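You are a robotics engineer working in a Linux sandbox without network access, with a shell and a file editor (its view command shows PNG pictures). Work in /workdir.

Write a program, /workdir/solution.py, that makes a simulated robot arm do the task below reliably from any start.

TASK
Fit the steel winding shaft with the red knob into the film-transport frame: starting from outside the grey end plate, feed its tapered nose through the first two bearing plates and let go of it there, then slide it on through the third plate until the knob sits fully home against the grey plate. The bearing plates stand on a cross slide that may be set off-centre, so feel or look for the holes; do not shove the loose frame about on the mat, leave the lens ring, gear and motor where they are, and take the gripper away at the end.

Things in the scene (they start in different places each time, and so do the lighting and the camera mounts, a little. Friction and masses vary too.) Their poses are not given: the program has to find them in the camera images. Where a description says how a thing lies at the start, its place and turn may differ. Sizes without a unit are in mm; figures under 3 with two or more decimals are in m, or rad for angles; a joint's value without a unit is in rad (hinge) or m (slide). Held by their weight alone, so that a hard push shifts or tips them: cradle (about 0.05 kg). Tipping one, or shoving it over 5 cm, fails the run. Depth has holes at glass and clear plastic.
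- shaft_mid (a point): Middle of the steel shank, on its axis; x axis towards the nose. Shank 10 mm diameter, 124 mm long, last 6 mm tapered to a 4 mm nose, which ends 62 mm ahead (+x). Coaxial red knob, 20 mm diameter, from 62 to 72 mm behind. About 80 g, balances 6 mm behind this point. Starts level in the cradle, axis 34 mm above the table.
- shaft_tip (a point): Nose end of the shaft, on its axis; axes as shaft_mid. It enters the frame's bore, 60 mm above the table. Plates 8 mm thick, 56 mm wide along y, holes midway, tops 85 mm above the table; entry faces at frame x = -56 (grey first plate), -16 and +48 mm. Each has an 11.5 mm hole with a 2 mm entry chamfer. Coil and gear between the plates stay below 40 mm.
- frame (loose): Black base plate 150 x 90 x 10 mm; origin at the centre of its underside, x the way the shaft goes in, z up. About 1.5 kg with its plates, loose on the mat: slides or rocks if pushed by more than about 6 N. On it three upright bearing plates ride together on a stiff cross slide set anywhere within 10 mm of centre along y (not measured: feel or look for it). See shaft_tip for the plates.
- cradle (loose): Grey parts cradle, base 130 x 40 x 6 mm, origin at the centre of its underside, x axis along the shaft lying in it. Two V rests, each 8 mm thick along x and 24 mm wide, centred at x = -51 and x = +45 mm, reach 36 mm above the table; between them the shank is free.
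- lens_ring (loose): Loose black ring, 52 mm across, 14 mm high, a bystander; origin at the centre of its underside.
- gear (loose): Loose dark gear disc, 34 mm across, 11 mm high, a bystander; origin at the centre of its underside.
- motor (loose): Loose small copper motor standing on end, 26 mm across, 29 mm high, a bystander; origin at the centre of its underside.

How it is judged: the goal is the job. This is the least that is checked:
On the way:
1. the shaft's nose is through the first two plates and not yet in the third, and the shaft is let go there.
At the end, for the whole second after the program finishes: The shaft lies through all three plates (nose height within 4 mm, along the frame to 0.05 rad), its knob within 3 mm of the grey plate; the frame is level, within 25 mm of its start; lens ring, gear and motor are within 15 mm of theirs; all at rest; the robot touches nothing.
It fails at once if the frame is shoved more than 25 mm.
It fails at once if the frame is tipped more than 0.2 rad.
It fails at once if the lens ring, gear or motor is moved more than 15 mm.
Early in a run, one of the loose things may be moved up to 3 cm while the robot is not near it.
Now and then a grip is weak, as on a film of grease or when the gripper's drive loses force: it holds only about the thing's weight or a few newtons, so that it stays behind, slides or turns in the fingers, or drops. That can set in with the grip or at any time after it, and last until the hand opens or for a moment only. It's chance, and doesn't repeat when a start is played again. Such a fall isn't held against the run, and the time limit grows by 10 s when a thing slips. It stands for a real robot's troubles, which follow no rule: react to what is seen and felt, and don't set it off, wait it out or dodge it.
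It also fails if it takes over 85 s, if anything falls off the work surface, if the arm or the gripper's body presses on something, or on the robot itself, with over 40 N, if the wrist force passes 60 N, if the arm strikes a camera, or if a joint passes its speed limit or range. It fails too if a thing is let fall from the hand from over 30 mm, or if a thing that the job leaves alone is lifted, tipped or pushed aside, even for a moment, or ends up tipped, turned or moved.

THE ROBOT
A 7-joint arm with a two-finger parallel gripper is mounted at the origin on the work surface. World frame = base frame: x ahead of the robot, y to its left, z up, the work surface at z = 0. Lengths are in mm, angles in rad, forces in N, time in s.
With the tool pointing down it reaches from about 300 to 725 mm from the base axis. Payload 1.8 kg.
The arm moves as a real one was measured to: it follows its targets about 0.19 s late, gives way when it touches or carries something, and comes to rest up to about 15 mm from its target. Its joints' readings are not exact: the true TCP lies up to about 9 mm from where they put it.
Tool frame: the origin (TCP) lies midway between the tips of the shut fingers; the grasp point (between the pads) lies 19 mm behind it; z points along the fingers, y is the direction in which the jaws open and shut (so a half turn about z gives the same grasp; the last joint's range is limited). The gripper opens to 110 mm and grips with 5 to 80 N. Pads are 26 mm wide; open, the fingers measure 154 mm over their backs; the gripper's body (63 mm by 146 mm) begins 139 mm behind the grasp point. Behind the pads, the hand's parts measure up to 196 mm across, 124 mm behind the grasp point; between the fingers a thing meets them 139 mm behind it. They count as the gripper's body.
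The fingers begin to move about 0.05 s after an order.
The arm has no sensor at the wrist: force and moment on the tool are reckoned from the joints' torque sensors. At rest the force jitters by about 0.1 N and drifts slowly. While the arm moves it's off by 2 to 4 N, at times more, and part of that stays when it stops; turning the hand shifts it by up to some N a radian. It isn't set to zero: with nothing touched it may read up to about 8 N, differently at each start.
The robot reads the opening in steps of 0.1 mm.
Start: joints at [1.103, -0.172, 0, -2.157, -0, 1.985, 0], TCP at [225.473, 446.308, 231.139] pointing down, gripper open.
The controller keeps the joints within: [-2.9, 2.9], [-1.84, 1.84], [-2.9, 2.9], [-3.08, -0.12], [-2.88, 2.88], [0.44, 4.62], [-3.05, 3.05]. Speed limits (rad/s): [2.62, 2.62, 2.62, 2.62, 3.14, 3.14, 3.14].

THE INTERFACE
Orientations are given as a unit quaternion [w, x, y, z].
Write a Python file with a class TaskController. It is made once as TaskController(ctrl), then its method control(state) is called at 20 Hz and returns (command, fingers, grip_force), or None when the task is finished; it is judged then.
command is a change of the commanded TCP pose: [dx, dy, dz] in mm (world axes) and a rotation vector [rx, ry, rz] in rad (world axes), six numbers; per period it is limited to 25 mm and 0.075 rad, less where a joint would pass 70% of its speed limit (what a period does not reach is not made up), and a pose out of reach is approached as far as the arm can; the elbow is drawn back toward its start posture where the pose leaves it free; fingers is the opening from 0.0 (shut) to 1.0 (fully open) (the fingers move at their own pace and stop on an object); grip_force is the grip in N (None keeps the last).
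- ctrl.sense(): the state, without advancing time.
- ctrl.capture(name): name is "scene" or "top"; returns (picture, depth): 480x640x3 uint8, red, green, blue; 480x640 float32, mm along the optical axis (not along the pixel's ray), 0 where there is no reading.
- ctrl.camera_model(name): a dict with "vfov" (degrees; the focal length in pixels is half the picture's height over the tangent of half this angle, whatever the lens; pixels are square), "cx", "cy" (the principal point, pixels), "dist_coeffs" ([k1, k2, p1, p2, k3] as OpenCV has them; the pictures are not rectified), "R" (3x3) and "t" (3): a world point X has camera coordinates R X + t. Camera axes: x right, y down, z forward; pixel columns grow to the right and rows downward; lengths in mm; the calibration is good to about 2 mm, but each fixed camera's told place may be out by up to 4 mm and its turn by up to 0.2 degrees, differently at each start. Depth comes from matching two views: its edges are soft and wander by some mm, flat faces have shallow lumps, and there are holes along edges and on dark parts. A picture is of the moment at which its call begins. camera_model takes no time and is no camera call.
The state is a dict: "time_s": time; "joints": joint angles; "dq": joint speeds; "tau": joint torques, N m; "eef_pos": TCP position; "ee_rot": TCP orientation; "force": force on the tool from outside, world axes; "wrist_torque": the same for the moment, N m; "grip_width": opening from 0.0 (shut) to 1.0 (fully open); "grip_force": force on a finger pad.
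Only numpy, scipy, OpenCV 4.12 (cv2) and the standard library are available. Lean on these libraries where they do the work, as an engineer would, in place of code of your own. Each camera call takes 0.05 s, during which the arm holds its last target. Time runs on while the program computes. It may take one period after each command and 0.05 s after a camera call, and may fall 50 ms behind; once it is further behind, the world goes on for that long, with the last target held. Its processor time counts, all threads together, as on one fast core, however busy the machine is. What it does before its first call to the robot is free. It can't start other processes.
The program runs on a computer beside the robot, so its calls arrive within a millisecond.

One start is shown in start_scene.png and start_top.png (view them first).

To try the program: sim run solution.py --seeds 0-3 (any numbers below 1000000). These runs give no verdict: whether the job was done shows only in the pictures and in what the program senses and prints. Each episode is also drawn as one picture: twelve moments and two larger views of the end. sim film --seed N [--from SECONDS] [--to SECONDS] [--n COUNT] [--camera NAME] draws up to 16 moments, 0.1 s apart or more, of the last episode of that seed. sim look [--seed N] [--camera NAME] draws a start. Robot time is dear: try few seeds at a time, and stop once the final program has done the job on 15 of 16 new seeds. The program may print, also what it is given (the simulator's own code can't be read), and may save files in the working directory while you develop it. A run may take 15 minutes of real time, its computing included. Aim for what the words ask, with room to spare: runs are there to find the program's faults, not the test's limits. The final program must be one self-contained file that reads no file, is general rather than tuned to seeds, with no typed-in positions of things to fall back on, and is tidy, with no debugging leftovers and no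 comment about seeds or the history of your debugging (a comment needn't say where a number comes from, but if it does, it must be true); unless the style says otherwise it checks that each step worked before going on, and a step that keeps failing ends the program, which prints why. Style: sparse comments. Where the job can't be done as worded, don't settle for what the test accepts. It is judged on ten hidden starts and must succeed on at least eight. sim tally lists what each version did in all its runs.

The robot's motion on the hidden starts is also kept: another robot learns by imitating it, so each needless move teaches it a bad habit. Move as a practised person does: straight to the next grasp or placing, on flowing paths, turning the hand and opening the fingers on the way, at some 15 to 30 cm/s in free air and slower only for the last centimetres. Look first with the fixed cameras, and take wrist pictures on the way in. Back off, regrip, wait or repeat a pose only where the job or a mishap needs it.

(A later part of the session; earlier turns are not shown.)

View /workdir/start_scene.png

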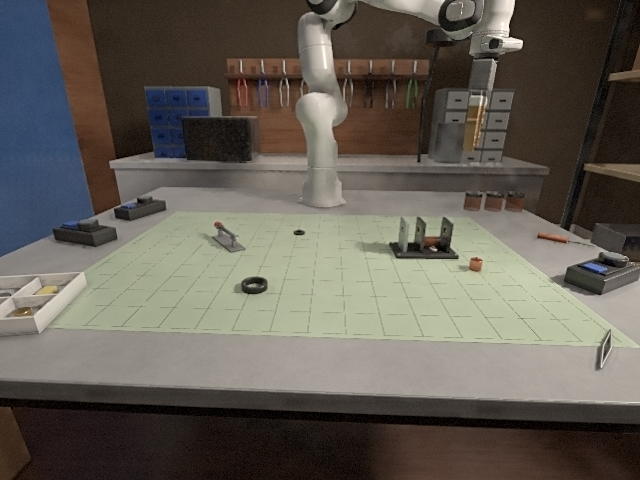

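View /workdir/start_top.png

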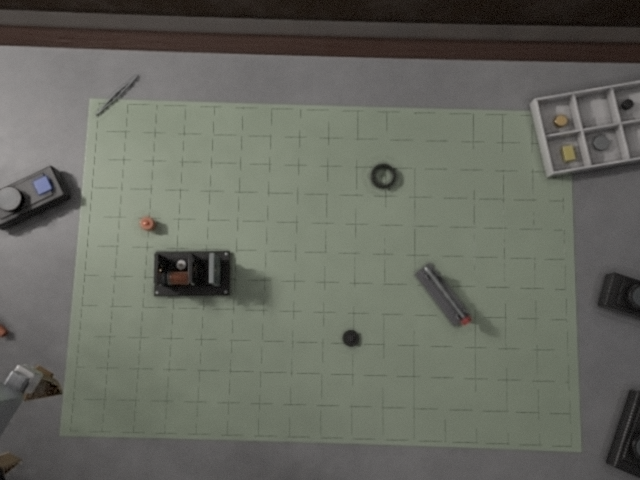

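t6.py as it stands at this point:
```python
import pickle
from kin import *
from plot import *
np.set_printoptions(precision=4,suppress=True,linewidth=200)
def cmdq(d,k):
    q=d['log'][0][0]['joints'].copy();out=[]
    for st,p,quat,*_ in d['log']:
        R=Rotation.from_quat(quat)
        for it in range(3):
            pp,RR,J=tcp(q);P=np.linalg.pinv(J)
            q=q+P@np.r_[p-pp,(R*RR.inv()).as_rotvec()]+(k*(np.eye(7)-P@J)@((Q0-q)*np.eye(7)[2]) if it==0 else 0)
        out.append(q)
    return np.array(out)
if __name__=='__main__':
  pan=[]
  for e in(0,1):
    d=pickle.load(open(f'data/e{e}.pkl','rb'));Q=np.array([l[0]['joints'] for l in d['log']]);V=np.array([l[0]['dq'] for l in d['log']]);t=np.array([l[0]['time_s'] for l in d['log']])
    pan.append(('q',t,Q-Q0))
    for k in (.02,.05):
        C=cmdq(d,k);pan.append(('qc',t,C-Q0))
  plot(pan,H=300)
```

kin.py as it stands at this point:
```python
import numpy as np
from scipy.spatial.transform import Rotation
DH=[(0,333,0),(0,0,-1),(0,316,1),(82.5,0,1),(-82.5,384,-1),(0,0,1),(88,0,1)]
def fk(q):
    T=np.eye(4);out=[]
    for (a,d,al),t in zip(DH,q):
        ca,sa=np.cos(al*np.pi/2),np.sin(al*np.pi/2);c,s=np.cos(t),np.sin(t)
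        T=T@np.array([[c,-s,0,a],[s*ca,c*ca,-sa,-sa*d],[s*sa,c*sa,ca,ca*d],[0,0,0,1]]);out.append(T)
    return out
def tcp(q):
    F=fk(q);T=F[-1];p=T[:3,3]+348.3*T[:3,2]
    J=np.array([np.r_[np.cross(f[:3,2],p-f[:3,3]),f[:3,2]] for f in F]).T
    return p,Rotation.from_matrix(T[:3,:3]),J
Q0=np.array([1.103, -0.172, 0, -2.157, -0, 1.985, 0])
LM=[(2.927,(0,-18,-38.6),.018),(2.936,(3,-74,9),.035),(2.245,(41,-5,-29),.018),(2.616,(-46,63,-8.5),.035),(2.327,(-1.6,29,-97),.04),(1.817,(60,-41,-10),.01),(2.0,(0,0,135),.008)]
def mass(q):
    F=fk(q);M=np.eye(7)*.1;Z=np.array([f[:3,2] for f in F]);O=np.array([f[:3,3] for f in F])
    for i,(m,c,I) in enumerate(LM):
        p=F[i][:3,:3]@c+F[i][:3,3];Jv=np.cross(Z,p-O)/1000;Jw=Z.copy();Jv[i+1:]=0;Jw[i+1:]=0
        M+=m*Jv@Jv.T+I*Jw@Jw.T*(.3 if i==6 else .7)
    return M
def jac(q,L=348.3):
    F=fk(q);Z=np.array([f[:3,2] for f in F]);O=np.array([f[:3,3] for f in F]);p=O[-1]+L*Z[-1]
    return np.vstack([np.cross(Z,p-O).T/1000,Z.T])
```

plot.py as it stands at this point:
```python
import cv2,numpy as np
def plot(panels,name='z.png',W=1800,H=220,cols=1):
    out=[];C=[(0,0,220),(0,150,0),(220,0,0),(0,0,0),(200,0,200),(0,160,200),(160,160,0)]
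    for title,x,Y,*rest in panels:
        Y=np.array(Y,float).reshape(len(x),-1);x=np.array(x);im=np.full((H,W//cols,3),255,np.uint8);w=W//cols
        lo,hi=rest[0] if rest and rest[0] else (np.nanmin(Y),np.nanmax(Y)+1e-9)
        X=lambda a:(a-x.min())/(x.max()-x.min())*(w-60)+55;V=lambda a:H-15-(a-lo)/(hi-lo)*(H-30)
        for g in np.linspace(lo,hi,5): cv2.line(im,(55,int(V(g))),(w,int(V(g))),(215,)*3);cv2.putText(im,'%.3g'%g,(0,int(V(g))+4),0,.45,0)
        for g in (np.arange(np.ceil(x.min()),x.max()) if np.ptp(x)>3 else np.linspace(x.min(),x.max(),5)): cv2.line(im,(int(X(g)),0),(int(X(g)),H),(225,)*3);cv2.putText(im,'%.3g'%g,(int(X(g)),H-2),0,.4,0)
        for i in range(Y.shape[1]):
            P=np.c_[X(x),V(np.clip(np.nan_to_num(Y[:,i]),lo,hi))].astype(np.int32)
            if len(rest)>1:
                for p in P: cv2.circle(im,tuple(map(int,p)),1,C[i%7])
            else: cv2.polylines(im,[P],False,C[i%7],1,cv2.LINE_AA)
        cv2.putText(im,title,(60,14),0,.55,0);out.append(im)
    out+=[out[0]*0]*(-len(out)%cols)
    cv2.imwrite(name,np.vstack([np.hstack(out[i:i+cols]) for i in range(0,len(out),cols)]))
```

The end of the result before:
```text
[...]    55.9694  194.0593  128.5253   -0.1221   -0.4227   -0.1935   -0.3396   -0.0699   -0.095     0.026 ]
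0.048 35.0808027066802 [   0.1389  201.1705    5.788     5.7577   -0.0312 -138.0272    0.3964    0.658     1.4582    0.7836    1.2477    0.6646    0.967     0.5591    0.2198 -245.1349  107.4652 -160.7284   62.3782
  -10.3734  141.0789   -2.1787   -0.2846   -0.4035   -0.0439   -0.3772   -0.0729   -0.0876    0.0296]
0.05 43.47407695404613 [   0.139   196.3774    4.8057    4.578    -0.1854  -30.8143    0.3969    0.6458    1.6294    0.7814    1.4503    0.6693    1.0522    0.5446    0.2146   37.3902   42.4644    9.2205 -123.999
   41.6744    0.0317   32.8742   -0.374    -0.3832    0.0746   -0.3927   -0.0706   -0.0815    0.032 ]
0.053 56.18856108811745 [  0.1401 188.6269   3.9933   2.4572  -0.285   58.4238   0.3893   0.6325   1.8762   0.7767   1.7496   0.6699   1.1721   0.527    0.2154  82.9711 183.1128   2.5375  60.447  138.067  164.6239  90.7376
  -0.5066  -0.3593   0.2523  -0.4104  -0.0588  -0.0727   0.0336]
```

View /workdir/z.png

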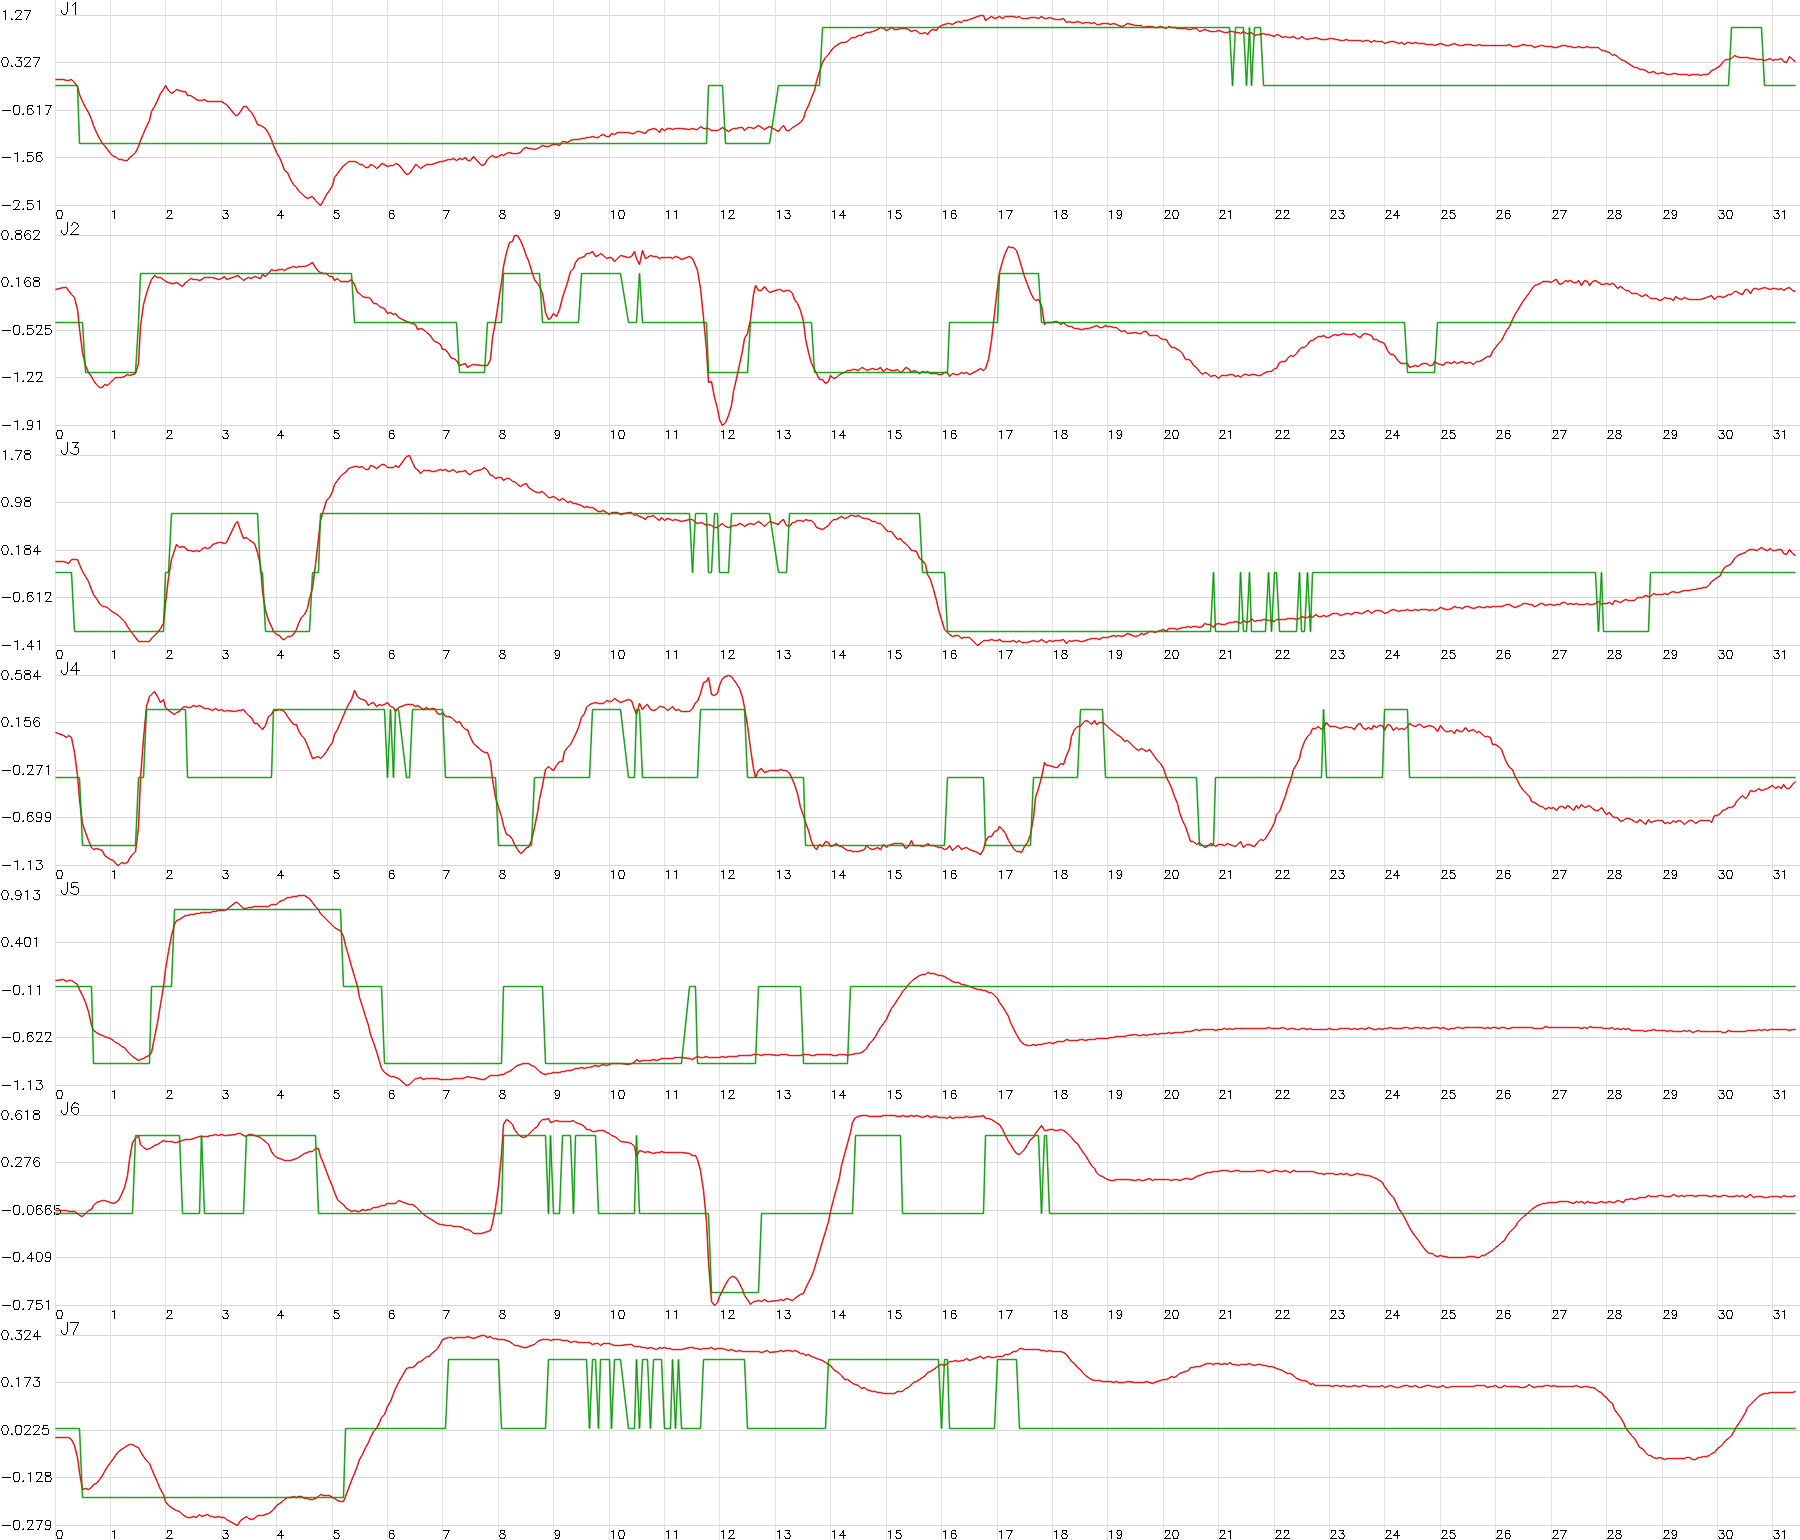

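```bash
cd /workdir; which gcc cc; cat > t9.py <<'E'
from t6 import *
import sys
from scipy.optimize import least_squares
d=pickle.load(open(f'data/e{sys.argv[1]}.pkl','rb'));d['log']=d['log'][:int(sys.argv[2])]
Q=np.array([l[0]['joints'] for l in d['log']]);t=np.array([l[0]['time_s'] for l in d['log']])
M=np.array([mass(q) for q in Q]);Jf=np.array([jac(q,107) for q in Q]);Jt=np.array([jac(q) for q in Q])
Kq=np.array([40,30,50,25,35,25,10.]);Dq=np.array([4,6,5,5,3,2,1.])
C0,C1=cmdq(d,.04),cmdq(d,.045)
def sim(X):
    B=len(X);h=.0125;ts=np.arange(0,t[-1]+h,h);q=np.tile(Q[0],(B,1));v=q*0;out=[];lam=q*0
    tt=np.ravel(np.c_[t,t+.0499]);Cs=[]
    for x in X:
        C=C0+(C1-C0)*(x[7]-.04)/.005;CC=np.stack([np.vstack([C[:1],C[:-1]]),C],1).reshape(-1,7)
        Cs.append(np.array([np.interp(ts-x[0],tt,CC[:,j]) for j in range(7)]).T)
    Cs=np.array(Cs);Kx=np.repeat(X[:,1:3],3,1);Dx=np.repeat(X[:,3:5],3,1);f=X[:,8:15]*h;last=-1
    for n,s in enumerate(ts):
        out.append(q);i=min(np.searchsorted(t,s),len(t)-1)
        if i!=last:
            last=i;K=np.diag(Kq)+np.einsum('ij,bi,ik->bjk',Jf[i],Kx,Jf[i]);D=np.diag(Dq)*X[:,22,None,None]+np.einsum('ij,bi,ik->bjk',Jf[i],Dx,Jf[i])
            Mi=M[i]*X[:,5,None,None]+np.eye(7)*X[:,6,None,None];W=np.linalg.inv(Mi+h*D)
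        tau=np.einsum('bij,bj->bi',K,Cs[:,n]-q)-X[:,15:22]-.8*Jt[i,2]*(s>11.8)
        v=np.einsum('bij,bj->bi',W,np.einsum('bij,bj->bi',Mi,v)+h*tau+lam)
        for it in range(3):
            for j in range(7):
                l=np.clip(lam[:,j]-v[:,j]/W[:,j,j],-f[:,j],f[:,j]);v=v+W[:,:,j]*(l-lam[:,j])[:,None];lam[:,j]=l
        q=q+h*v
    E=np.array(out)[np.round(t/h).astype(int).clip(0,len(ts)-1)].transpose(1,0,2)-Q
    P=np.einsum('nij,bnj->bni',Jt,E)*([1000]*3+[300]*3)
    return np.concatenate([P,E*100],2)
x0=np.r_[.04,400,15,37,2,1,0.05,.041,.9,.9,.8,.8,.7,.6,.25,np.zeros(7),1];sc=np.r_[.02,100,5,10,1,.3,.1,.003,np.ones(14)*.2,.2]
res=lambda x:sim(x[None]).ravel()
def J(x):
    R=sim(np.vstack([x,x+np.diag(sc*.03)])).reshape(len(x)+1,-1);return ((R[1:]-R[0])/(sc*.03)[:,None]).T
r=least_squares(res,x0,J,x_scale=sc,max_nfev=25,loss='soft_l1');print(r.cost,r.x);R=sim(r.x[None])[0];print(R.std(0))
plot([('p',t,R[:,:3]),('r',t,R[:,3:6]/.3),('q',t,R[:,6:]*10)],name=f'z{sys.argv[1]}.png')
E
export OMP_NUM_THREADS=1; python3 t9.py 0 700 & python3 t9.py 1 250; wait
```

```text
374.985093709663 [  0.0421 349.8676   9.9106  38.2461   1.3323   0.9063  -0.0311   0.0421   1.1238   0.9407   0.8093   0.6987   0.8712   0.7144   0.315    0.0828  -0.5762  -0.3475  -0.3035   0.0282  -0.1233  -0.0041
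   1.2494]
[0.7179 0.6109 0.6835 0.5224 0.2779 0.2252 0.9803 0.2379 0.8915 0.1601 0.3454 0.168  0.3467]
471.7030138103231 [  0.0503 374.8923  12.0637  40.4067   1.6437   1.024   -0.0474   0.0424   0.8806   1.0345   0.5284   0.7456   0.8501   0.7191   0.3313  -0.0744  -0.6182  -0.328   -0.2696   0.059   -0.1155  -0.0107
   1.2259]
[0.5934 0.4075 0.5344 0.3814 0.1928 0.2185 0.6096 0.1926 0.5549 0.13   0.2403 0.0979 0.2429]
which: no gcc in (/usr/local/sbin:/usr/local/bin:/usr/sbin:/usr/bin:/sbin:/bin)
which: no cc in (/usr/local/sbin:/usr/local/bin:/usr/sbin:/usr/bin:/sbin:/bin)
/workdir/t9.py:22: RuntimeWarning: invalid value encountered in add
  v=np.einsum('bij,bj->bi',W,np.einsum('bij,bj->bi',Mi,v)+h*tau+lam)
```

```bash
cd /workdir; cat > bench.py <<'E'
from kin import *
Kq=np.array([40,30,50,25,35,25,10.]);Dq=np.array([4,6,5,5,3,2,1.])
class Arm:
    def __init__(s,seed):
        r=s.r=np.random.default_rng(seed);s.q=Q0.copy();s.v=np.zeros(7);s.c=Q0.copy();s.t=0;s.lam=np.zeros(7)
        s.f=np.array([1,1,.7,.72,.86,.72,.32])*r.uniform(.8,1.2,7);s.b=np.array([0,-.6,-.33,-.29,.04,-.12,0])+r.normal(0,.05,7)
        s.hist=[(-1,s.c),(0,s.c)];s.delay=r.uniform(.035,.055);s.load=0;s.p,s.R,_=tcp(s.c)
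    def sense(s):
        p,R,_=tcp(s.q+s.r.normal(0,1e-5,7));return dict(time_s=s.t,joints=s.q+s.r.normal(0,1e-5,7),dq=s.v+s.r.normal(0,.002,7),eef_pos=p,ee_rot=R.as_quat(scalar_first=True))
    def step(s,cmd=None):
        if cmd is not None:
            assert np.linalg.norm(cmd[:3])<25.01 and np.linalg.norm(cmd[3:])<.0751
            s.p=s.p+cmd[:3];s.R=Rotation.from_rotvec(cmd[3:])*s.R
            for it in range(2):
                pp,RR,J=tcp(s.c);P=np.linalg.pinv(J)
                s.c=s.c+P@np.r_[s.p-pp,(s.R*RR.inv()).as_rotvec()]+(.042*(np.eye(7)-P@J)[2]*-s.c[2] if it==0 else 0)
        s.hist=s.hist[-4:]+[(s.t+.05,s.c)];ht=[h[0] for h in s.hist];hc=np.array([h[1] for h in s.hist])
        h=.01;Jf=jac(s.q,107);M=mass(s.q)*.96-.04*np.eye(7);K=np.diag(Kq)+Jf.T@np.diag([360]*3+[11]*3)@Jf;D=np.diag(Dq)*1.24+Jf.T@np.diag([39]*3+[1.5]*3)@Jf;W=np.linalg.inv(M+h*D);g=jac(s.q)[2]*s.load
        for n in range(5):
            c=np.array([np.interp(s.t-s.delay,ht,hc[:,j]) for j in range(7)])
            v=W@(M@s.v+h*(K@(c-s.q)-s.b-g)+s.lam)
            for it in range(3):
                for j in range(7):
                    l=min(max(s.lam[j]-v[j]/W[j,j],-s.f[j]*h),s.f[j]*h);v=v+W[:,j]*(l-s.lam[j]);s.lam[j]=l
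            s.v=v;s.q=s.q+h*v;s.t+=h
E
cat > t10.py <<'E'
from bench import *
from plot import plot
import sys
from multiprocessing import Pool
def down(y): return Rotation.from_euler('z',y)*Rotation.from_rotvec([np.pi,0,0])
def diff(a,b): return np.r_[(a[0]-b[0])/1000,(a[1]*b[1].inv()).as_rotvec()]
F=np.array([1,1,.7,.72,.86,.72,.32]);B=np.array([0,-.6,-.33,-.29,.04,-.12,0])
class Servo:
    def __init__(s,st,P):
        s.P=P;s.cmd=(st['eef_pos'],Rotation.from_quat(st['ee_rot'],scalar_first=True));s.ref=s.cmd;s.t=st['time_s']-.05;s.vel=np.zeros(6);s.I=np.zeros(6);s.fr=np.zeros(7);s.load=0
    def __call__(s,st,ref):
        P=s.P;dt=st['time_s']-s.t;s.t=st['time_s'];vel=diff(ref,s.ref)/dt;acc=(vel-s.vel)/dt;s.ref,s.vel=ref,vel
        q=st['joints'];J=jac(q);Jf=jac(q,107);Ji=np.linalg.pinv(J)
        now=(st['eef_pos'],Rotation.from_quat(st['ee_rot'],scalar_first=True))
        e=diff(ref,now)-P['lead']*vel+.5*P['lead']*(P['lead']-.05)*acc
        s.e=e
        ev=vel-(P['lead']-.025)*acc-J@st['dq']
        N=np.eye(7)-Ji@J
        v=Ji@vel+N@st['dq']
        K=np.diag(Kq)+Jf.T@np.diag([360]*3+[11]*3)@Jf;D=np.diag(Dq)*1.24+Jf.T@np.diag([39]*3+[1.5]*3)@Jf
        w=Ji@(vel+P['lam']*(e+P['pd']*ev)+P['pa']*acc)+P['nm']*N@st['dq']-(1-P['nm'])*.84*N[2]*q[2]
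        s.fr+=P['al']*(np.tanh(w/P['v0'])-s.fr)
        tau=D@v+P['g']*F*s.fr+B+J[2]*s.load
        s.I+=P['ki']*dt*np.clip(e,-P['ec']*np.array([1,1,1,3,3,3]),P['ec']*np.array([1,1,1,3,3,3]))
        off=J@np.linalg.solve(K,tau)+P['m']*acc+P['kp']*e+P['kd']*ev+s.I
        d=diff(ref,s.cmd)+off;d/=max(1,np.linalg.norm(d[:3])/.024,np.linalg.norm(d[3:])/.07);d[:3]*=1000
        s.cmd=(s.cmd[0]+d[:3],Rotation.from_rotvec(d[3:])*s.cmd[1]);return d
def trial(a):
    seed,P=a
    arm=Arm(seed);r=np.random.default_rng(seed+100);sv=Servo(arm.sense(),P)
    g=np.array([r.uniform(380,600),r.uniform(-350,-150),22]);ys=r.uniform(-.1,1.2);yf=r.uniform(-1.5,1.5)+ys;h=np.array([r.uniform(350,650),r.uniform(-100,300),48]);u=np.array([np.cos(yf),np.sin(yf),0])*r.choice([-1,1]);U=np.array([0,0,1.])
    p0=arm.sense()['eef_pos']
    segs=[(0,4,g+U*60-p0,ys-1.103),(3.3,1.5,-U*60,0),(5.6,1,U*80,0),(6,3,h-g,yf-ys),(8.2,1.3,-U*80,0),(9.7,3.5,u*75,0)]
    def ref(t):
        p=p0.copy();y=1.103
        for t0,T,dp,dy in segs:
            x=np.clip((t-t0)/T,0,1);x=x**3*(10-15*x+6*x*x);p=p+x*dp;y+=x*dy
        return p,down(y)
    L=[];last=np.zeros(6)
    while arm.t<13.5:
        st=arm.sense();t=arm.t
        if t>5.7: arm.load=sv.load=.8
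        d=sv(st,ref(t+P['lead']));x=ref(t);R=Rotation.from_quat(st['ee_rot'],scalar_first=True);e=diff((st['eef_pos'],R),x);e[:3]*=1000
        n=e[:3]+np.cross(e[3:],u*80)*(t>6);L.append(np.r_[t,n,e[3:]*1000,np.linalg.norm((d-last)[:3]),n-u*(n@u)]);last=d;arm.step(d)
    return np.array(L)
def score(P,pool,n=8,show=False):
    Ls=pool.map(trial,[(k,P) for k in range(n)]);o=[]
    for L in Ls:
        t=L[:,0];a=(t>4.8)&(t<5.4);b=(t>10)&(t<13);rms=lambda x:np.sqrt((x**2).sum(1).mean())
        o.append([rms(L[a,1:4]),rms(L[a,4:7]),rms(L[b,8:11]),rms(L[b,4:7]),rms(L[:,1:4]),rms(L[b|a,7:8])])
    if show: plot([x for L in Ls[:4] for x in(('p',L[:,0],L[:,1:4],(-6,6)),('r',L[:,0],L[:,4:7],(-20,20)))])
    return np.sqrt((np.array(o)**2).mean(0))
P0=dict(lead=.1,lam=3,pd=.05,pa=.05,nm=.5,al=.7,v0=.015,g=.8,ki=2.5,ec=.003,m=.015,kp=.7,kd=.05)
if __name__=='__main__':
    np.set_printoptions(precision=2,suppress=True)
    W=np.array([1,.12,2,.15,.15,.5])
    with Pool(4) as pool:
        print('PI',score({**P0,'g':0,'kp':1,'ki':4},pool))
        P=dict(P0);best=score(P,pool);print(best)
        for rnd in range(2):
          for k in P:
            for f in ((1.5,1/1.5) if k not in('lead','g','al') else (1.15,1/1.15)):
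                Q={**P,k:P[k]*f};s=score(Q,pool)
                if s@W<best@W-.01: P,best=Q,s;print(k,round(P[k],4),s,flush=True);break
        print(P,score(P,pool,16,True))
E
export OMP_NUM_THREADS=1; time python3 t10.py
```

View /workdir/z.png

```text
PI [1.86 6.63 0.82 3.48 2.24 0.36]
[0.91 3.96 0.44 2.29 1.49 0.48]
lam 4.5 [0.88 3.76 0.4  2.04 1.47 0.58]
pd 0.0333 [0.89 3.75 0.41 2.04 1.47 0.5 ]
pa 0.0333 [0.88 3.7  0.4  2.02 1.46 0.5 ]
nm 0.75 [0.87 3.64 0.4  2.02 1.46 0.5 ]
al 0.6087 [0.87 3.62 0.4  2.02 1.47 0.46]
v0 0.01 [0.83 3.25 0.36 1.79 1.45 0.5 ]
g 0.92 [0.61 2.57 0.33 1.53 1.38 0.56]
ki 3.75 [0.53 2.11 0.33 1.48 1.36 0.61]
v0 0.0067 [0.48 1.77 0.3  1.29 1.35 0.69]
kp 1.05 [0.46 1.62 0.3  1.18 1.24 0.73]
{'lead': 0.1, 'lam': 4.5, 'pd': 0.03333333333333333, 'pa': 0.03333333333333333, 'nm': 0.75, 'al': 0.6086956521739131, 'v0': 0.006666666666666665, 'g': 0.9199999999999999, 'ki': 3.75, 'ec': 0.003, 'm': 0.015, 'kp': 1.0499999999999998, 'kd': 0.05} [0.49 1.65 0.32 1.29 1.29 0.67]

real	2m55.954s
user	11m1.116s
sys	0m0.378s
```

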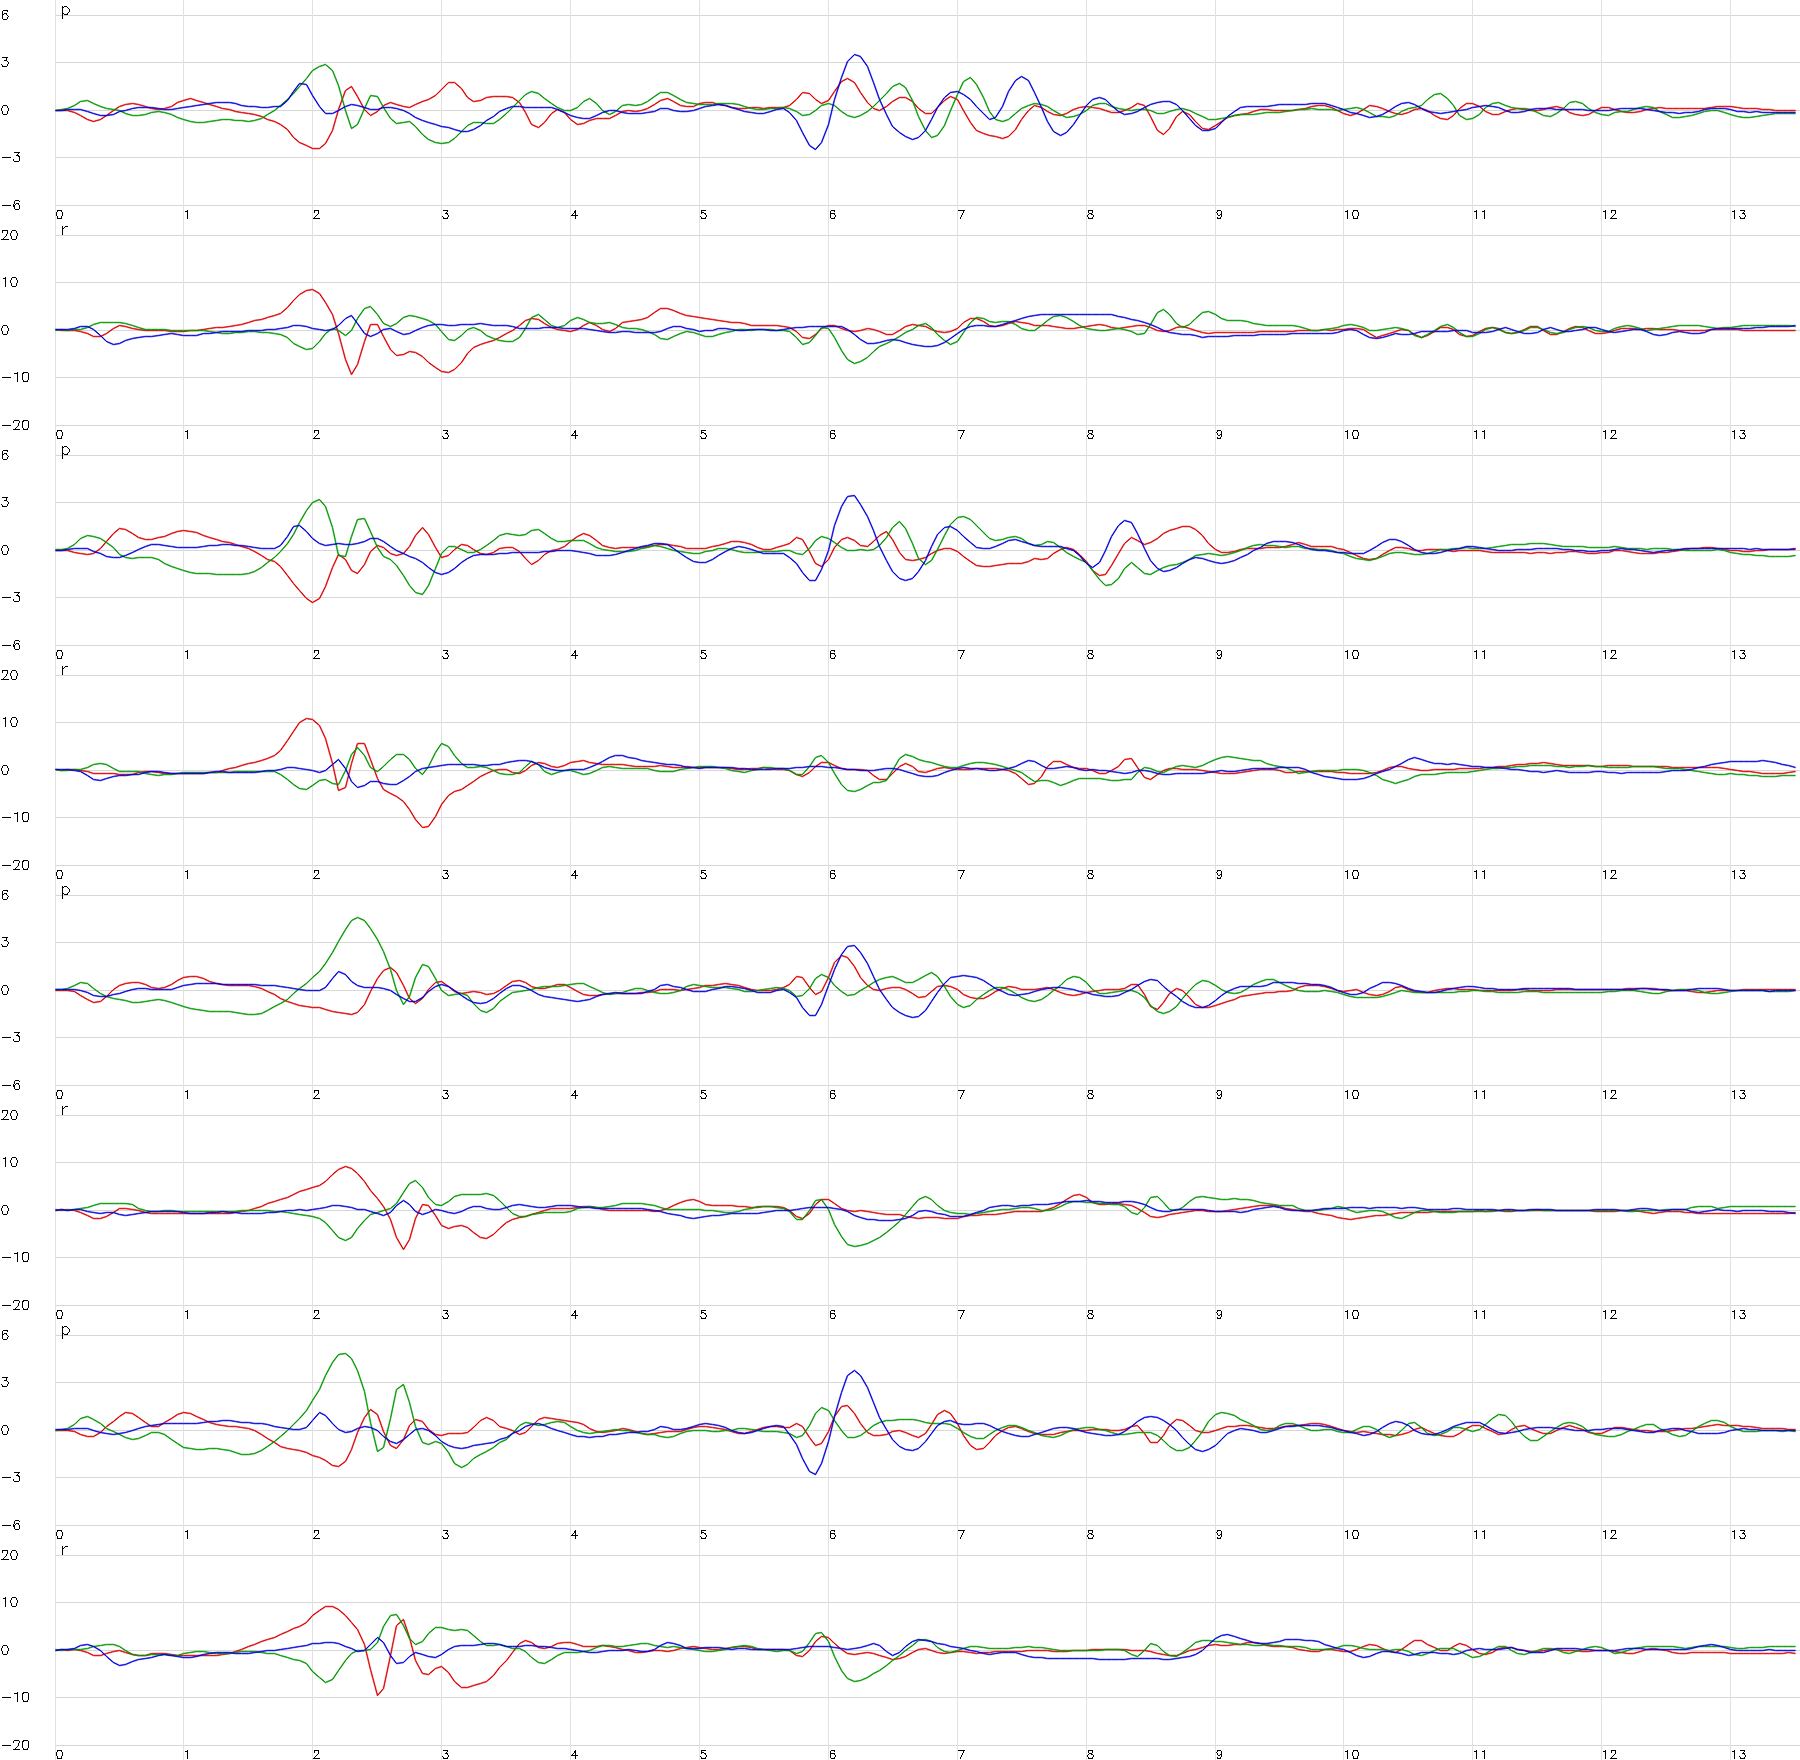

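```bash
cd /workdir; python3 - <<'E'
t=open('t10.py').read()
servo=t[t.index('def down'):t.index('def trial')]
body='''
Kq=np.array([40,30,50,25,35,25,10.]);Dq=np.array([4,6,5,5,3,2,1.])
P0=dict(lead=.1,lam=4,pd=.035,pa=.035,nm=.75,al=.6,v0=.01,g=.85,ki=3,ec=.003,m=.015,kp=.8,kd=.05)
import pickle
def run(g):
    try:
        while True: next(g)
    except StopIteration as e: return e.value
class TaskController:
    def __init__(s,c):
        s.c=c;s.log=[];s.pics=[];s.cams={n:Camera(c.camera_model(n)) for n in('top','scene')}
        v=s.snap('top');s.snap('scene');knob,ys,_=rough_shaft(v);f=run(fit_frame([(v,0)],np.r_[rough_frame(v),0,0,0],(5,3,2,1.5)))[0]
        st=c.sense();s.t0=st['time_s'];s.p0=st['eef_pos'];s.sv=Servo(st,P0);s.n=0
        g=knob+47*heading(ys);g[2]=21;d=wrap(f[2]-ys);U=UP
        yg=min((ys-np.pi,ys,ys+np.pi),key=lambda y:max(abs(y-np.arctan2(g[1],g[0])),abs(y+d-np.arctan2(f[1],f[0]))))
        h=np.r_[f[:2],47]+turn(f[2])@(-56-82-25,f[3],0);print(f,ys,yg,d,h)
        s.segs=[(0,5.5,g+U*70-s.p0,yg-1.103),(4.8,2,-U*70,0),(7.8,1.2,U*90,0),(8.3,4.5,h-g,d),(12.3,1.5,-U*90,0),(14.3,1.5,U*100,0),(15,4,np.array([620,-50,0])-h*(1,1,0),-(yg+d)*.9),(19,4,np.array([-220,150,0]),-1.5)]
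    def snap(s,n):
        st=s.c.sense();p=s.c.capture(n);s.pics.append(('',n,st,p));return View(s.cams[n],*p)
    def control(s,st):
        s.n+=1
        if s.n%7==0: s.snap('top' if s.n%21==0 else 'scene');st=s.c.sense()
        t=st['time_s']-s.t0;p=s.p0.copy();y=1.103
        for t0,T,dp,dy in s.segs:
            x=np.clip((t-t0)/T,0,1);x=x**3*(10-15*x+6*x*x);p=p+x*dp;y+=x*dy
        if t>7.9:s.sv.load=.8
        d=s.sv(st,(p,down(y)));s.log.append((st,s.sv.cmd[0],s.sv.cmd[1].as_quat(),s.sv.e.copy(),s.sv.I.copy()))
        if t>23.5:
            k=int(s.cams['top'].eye[0]*10);print(k)
            pickle.dump(dict(log=s.log,pics=s.pics,m={n:s.c.camera_model(n) for n in s.cams}),open('/workdir/data/f%d.pkl'%k,'wb'));return None
        return d,(0 if t>7 else .45 if t>2 else 1),40
'''
open('ex2.py','w').write(open('vis.py').read()+open('kin.py').read()+servo+body)
E
sim run ex2.py --seeds 5-8; cat > t11.py <<'E'
import pickle,glob,numpy as np
from plot import plot
pan=[]
for f in sorted(glob.glob('data/f*.pkl')):
    L=pickle.load(open(f,'rb'))['log'];t=[l[0]['time_s'] for l in L];E=np.array([l[3] for l in L])*1000
    pan+=[(f,t,E[:,:3],(-6,6)),('r',t,E[:,3:],(-20,20))]
plot(pan)
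E
python3 t11.py
```

View /workdir/z.png

```text
seed 5: stopped at 23.71 s: the program stopped with an error, or used up its computing time (23.71 s, 0.06 s of it while the program computed)
  peaks (forces smoothed over 0.04 s; joint_speed as a share of its limit): {'wrist_N': 2.08, 'joint_speed': 0.3}
  printed:
    Traceback (most recent call last):
      File "/workdir/ex2.py", line 306, in control
        pickle.dump(dict(log=s.log,pics=s.pics,m={n:s.c.camera_model(n) for n in s.cams}),open('/workdir/data/f%d.pkl'%k,'wb'));return None
        ~~~~~~~~~~~^^^^^^^^^^^^^^^^^^^^^^^^^^^^^^^^^^^^^^^^^^^^^^^^^^^^^^^^^^^^^^^^^^^^^^^^^^^^^^^^^^^^^^^^^^^^^^^^^^^^^^^^^^^^
    OSError: [Errno 27] File too large
    [ 5.54539156e+02  7.95468665e+01  2.62407118e-01 -8.74127847e+00
      0.00000000e+00  0.00000000e+00  0.00000000e+00] 0.15883900011938 0.15883900011938 0.10356811807216904 [399.38645428  28.82163513  47.        ]
    3557
seed 6: stopped at 23.70 s: the program stopped with an error, or used up its computing time (23.7 s, 0.05 s of it while the program computed)
  peaks (forces smoothed over 0.04 s; joint_speed as a share of its limit): {'wrist_N': 1.76, 'joint_speed': 0.59}
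  printed:
    Traceback (most recent call last):
      File "/workdir/ex2.py", line 306, in control
        pickle.dump(dict(log=s.log,pics=s.pics,m={n:s.c.camera_model(n) for n in s.cams}),open('/workdir/data/f%d.pkl'%k,'wb'));return None
        ~~~~~~~~~~~^^^^^^^^^^^^^^^^^^^^^^^^^^^^^^^^^^^^^^^^^^^^^^^^^^^^^^^^^^^^^^^^^^^^^^^^^^^^^^^^^^^^^^^^^^^^^^^^^^^^^^^^^^^^
    OSError: [Errno 27] File too large
    [531.2220507  112.41744515  -1.75948953   9.43482609   0.
       0.           0.        ] 1.0636984307317014 1.0636984307317014 -2.8231879623852185 [571.06420976 270.75448537  47.        ]
    3838
seed 7: stopped at 23.71 s: the program stopped with an error, or used up its computing time (23.71 s, 0.06 s of it while the program computed)
  peaks (forces smoothed over 0.04 s; joint_speed as a share of its limit): {'wrist_N': 1.9, 'joint_speed': 0.31}
  printed:
    Traceback (most recent call last):
      File "/workdir/ex2.py", line 306, in control
        pickle.dump(dict(log=s.log,pics=s.pics,m={n:s.c.camera_model(n) for n in s.cams}),open('/workdir/data/f%d.pkl'%k,'wb'));return None
        ~~~~~~~~~~~^^^^^^^^^^^^^^^^^^^^^^^^^^^^^^^^^^^^^^^^^^^^^^^^^^^^^^^^^^^^^^^^^^^^^^^^^^^^^^^^^^^^^^^^^^^^^^^^^^^^^^^^^^^^
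    OSError: [Errno 27] File too large
    [ 4.76417813e+02  2.03451170e+02 -3.17369879e-01 -2.97222608e+00
      0.00000000e+00  0.00000000e+00  0.00000000e+00] 0.500447450189049 0.500447450189049 -0.8178173289738502 [320.63057828 251.49460424  47.        ]
    3441
seed 8: stopped at 23.71 s: the program stopped with an error, or used up its computing time (23.71 s, 0.06 s of it while the program computed)
  peaks (forces smoothed over 0.04 s; joint_speed as a share of its limit): {'wrist_N': 1.92, 'joint_speed': 0.65}
  printed:
    Traceback (most recent call last):
      File "/workdir/ex2.py", line 306, in control
        pickle.dump(dict(log=s.log,pics=s.pics,m={n:s.c.camera_model(n) for n in s.cams}),open('/workdir/data/f%d.pkl'%k,'wb'));return None
        ~~~~~~~~~~~^^^^^^^^^^^^^^^^^^^^^^^^^^^^^^^^^^^^^^^^^^^^^^^^^^^^^^^^^^^^^^^^^^^^^^^^^^^^^^^^^^^^^^^^^^^^^^^^^^^^^^^^^^^^
    OSError: [Errno 27] File too large
    [491.51961534 158.09244598  -3.06539568   7.06716871   0.
       0.           0.        ] -0.16461624540635889 -0.16461624540635889 -2.9007794395466813 [654.58463293 163.45387415  47.        ]
    3778
seed 5 drawn, picture: /workdir/pics/film_16_5.png
seed 6 drawn, picture: /workdir/pics/film_16_6.png
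seed 7 drawn, picture: /workdir/pics/film_16_7.png
seed 8 drawn, picture: /workdir/pics/film_16_8.png
4 run
Traceback (most recent call last):
  File "/workdir/t11.py", line 5, in <module>
    L=pickle.load(open(f,'rb'))['log'];t=[l[0]['time_s'] for l in L];E=np.array([l[3] for l in L])*1000
      ~~~~~~~~~~~^^^^^^^^^^^^^^
_pickle.UnpicklingError: pickle data was truncated
```

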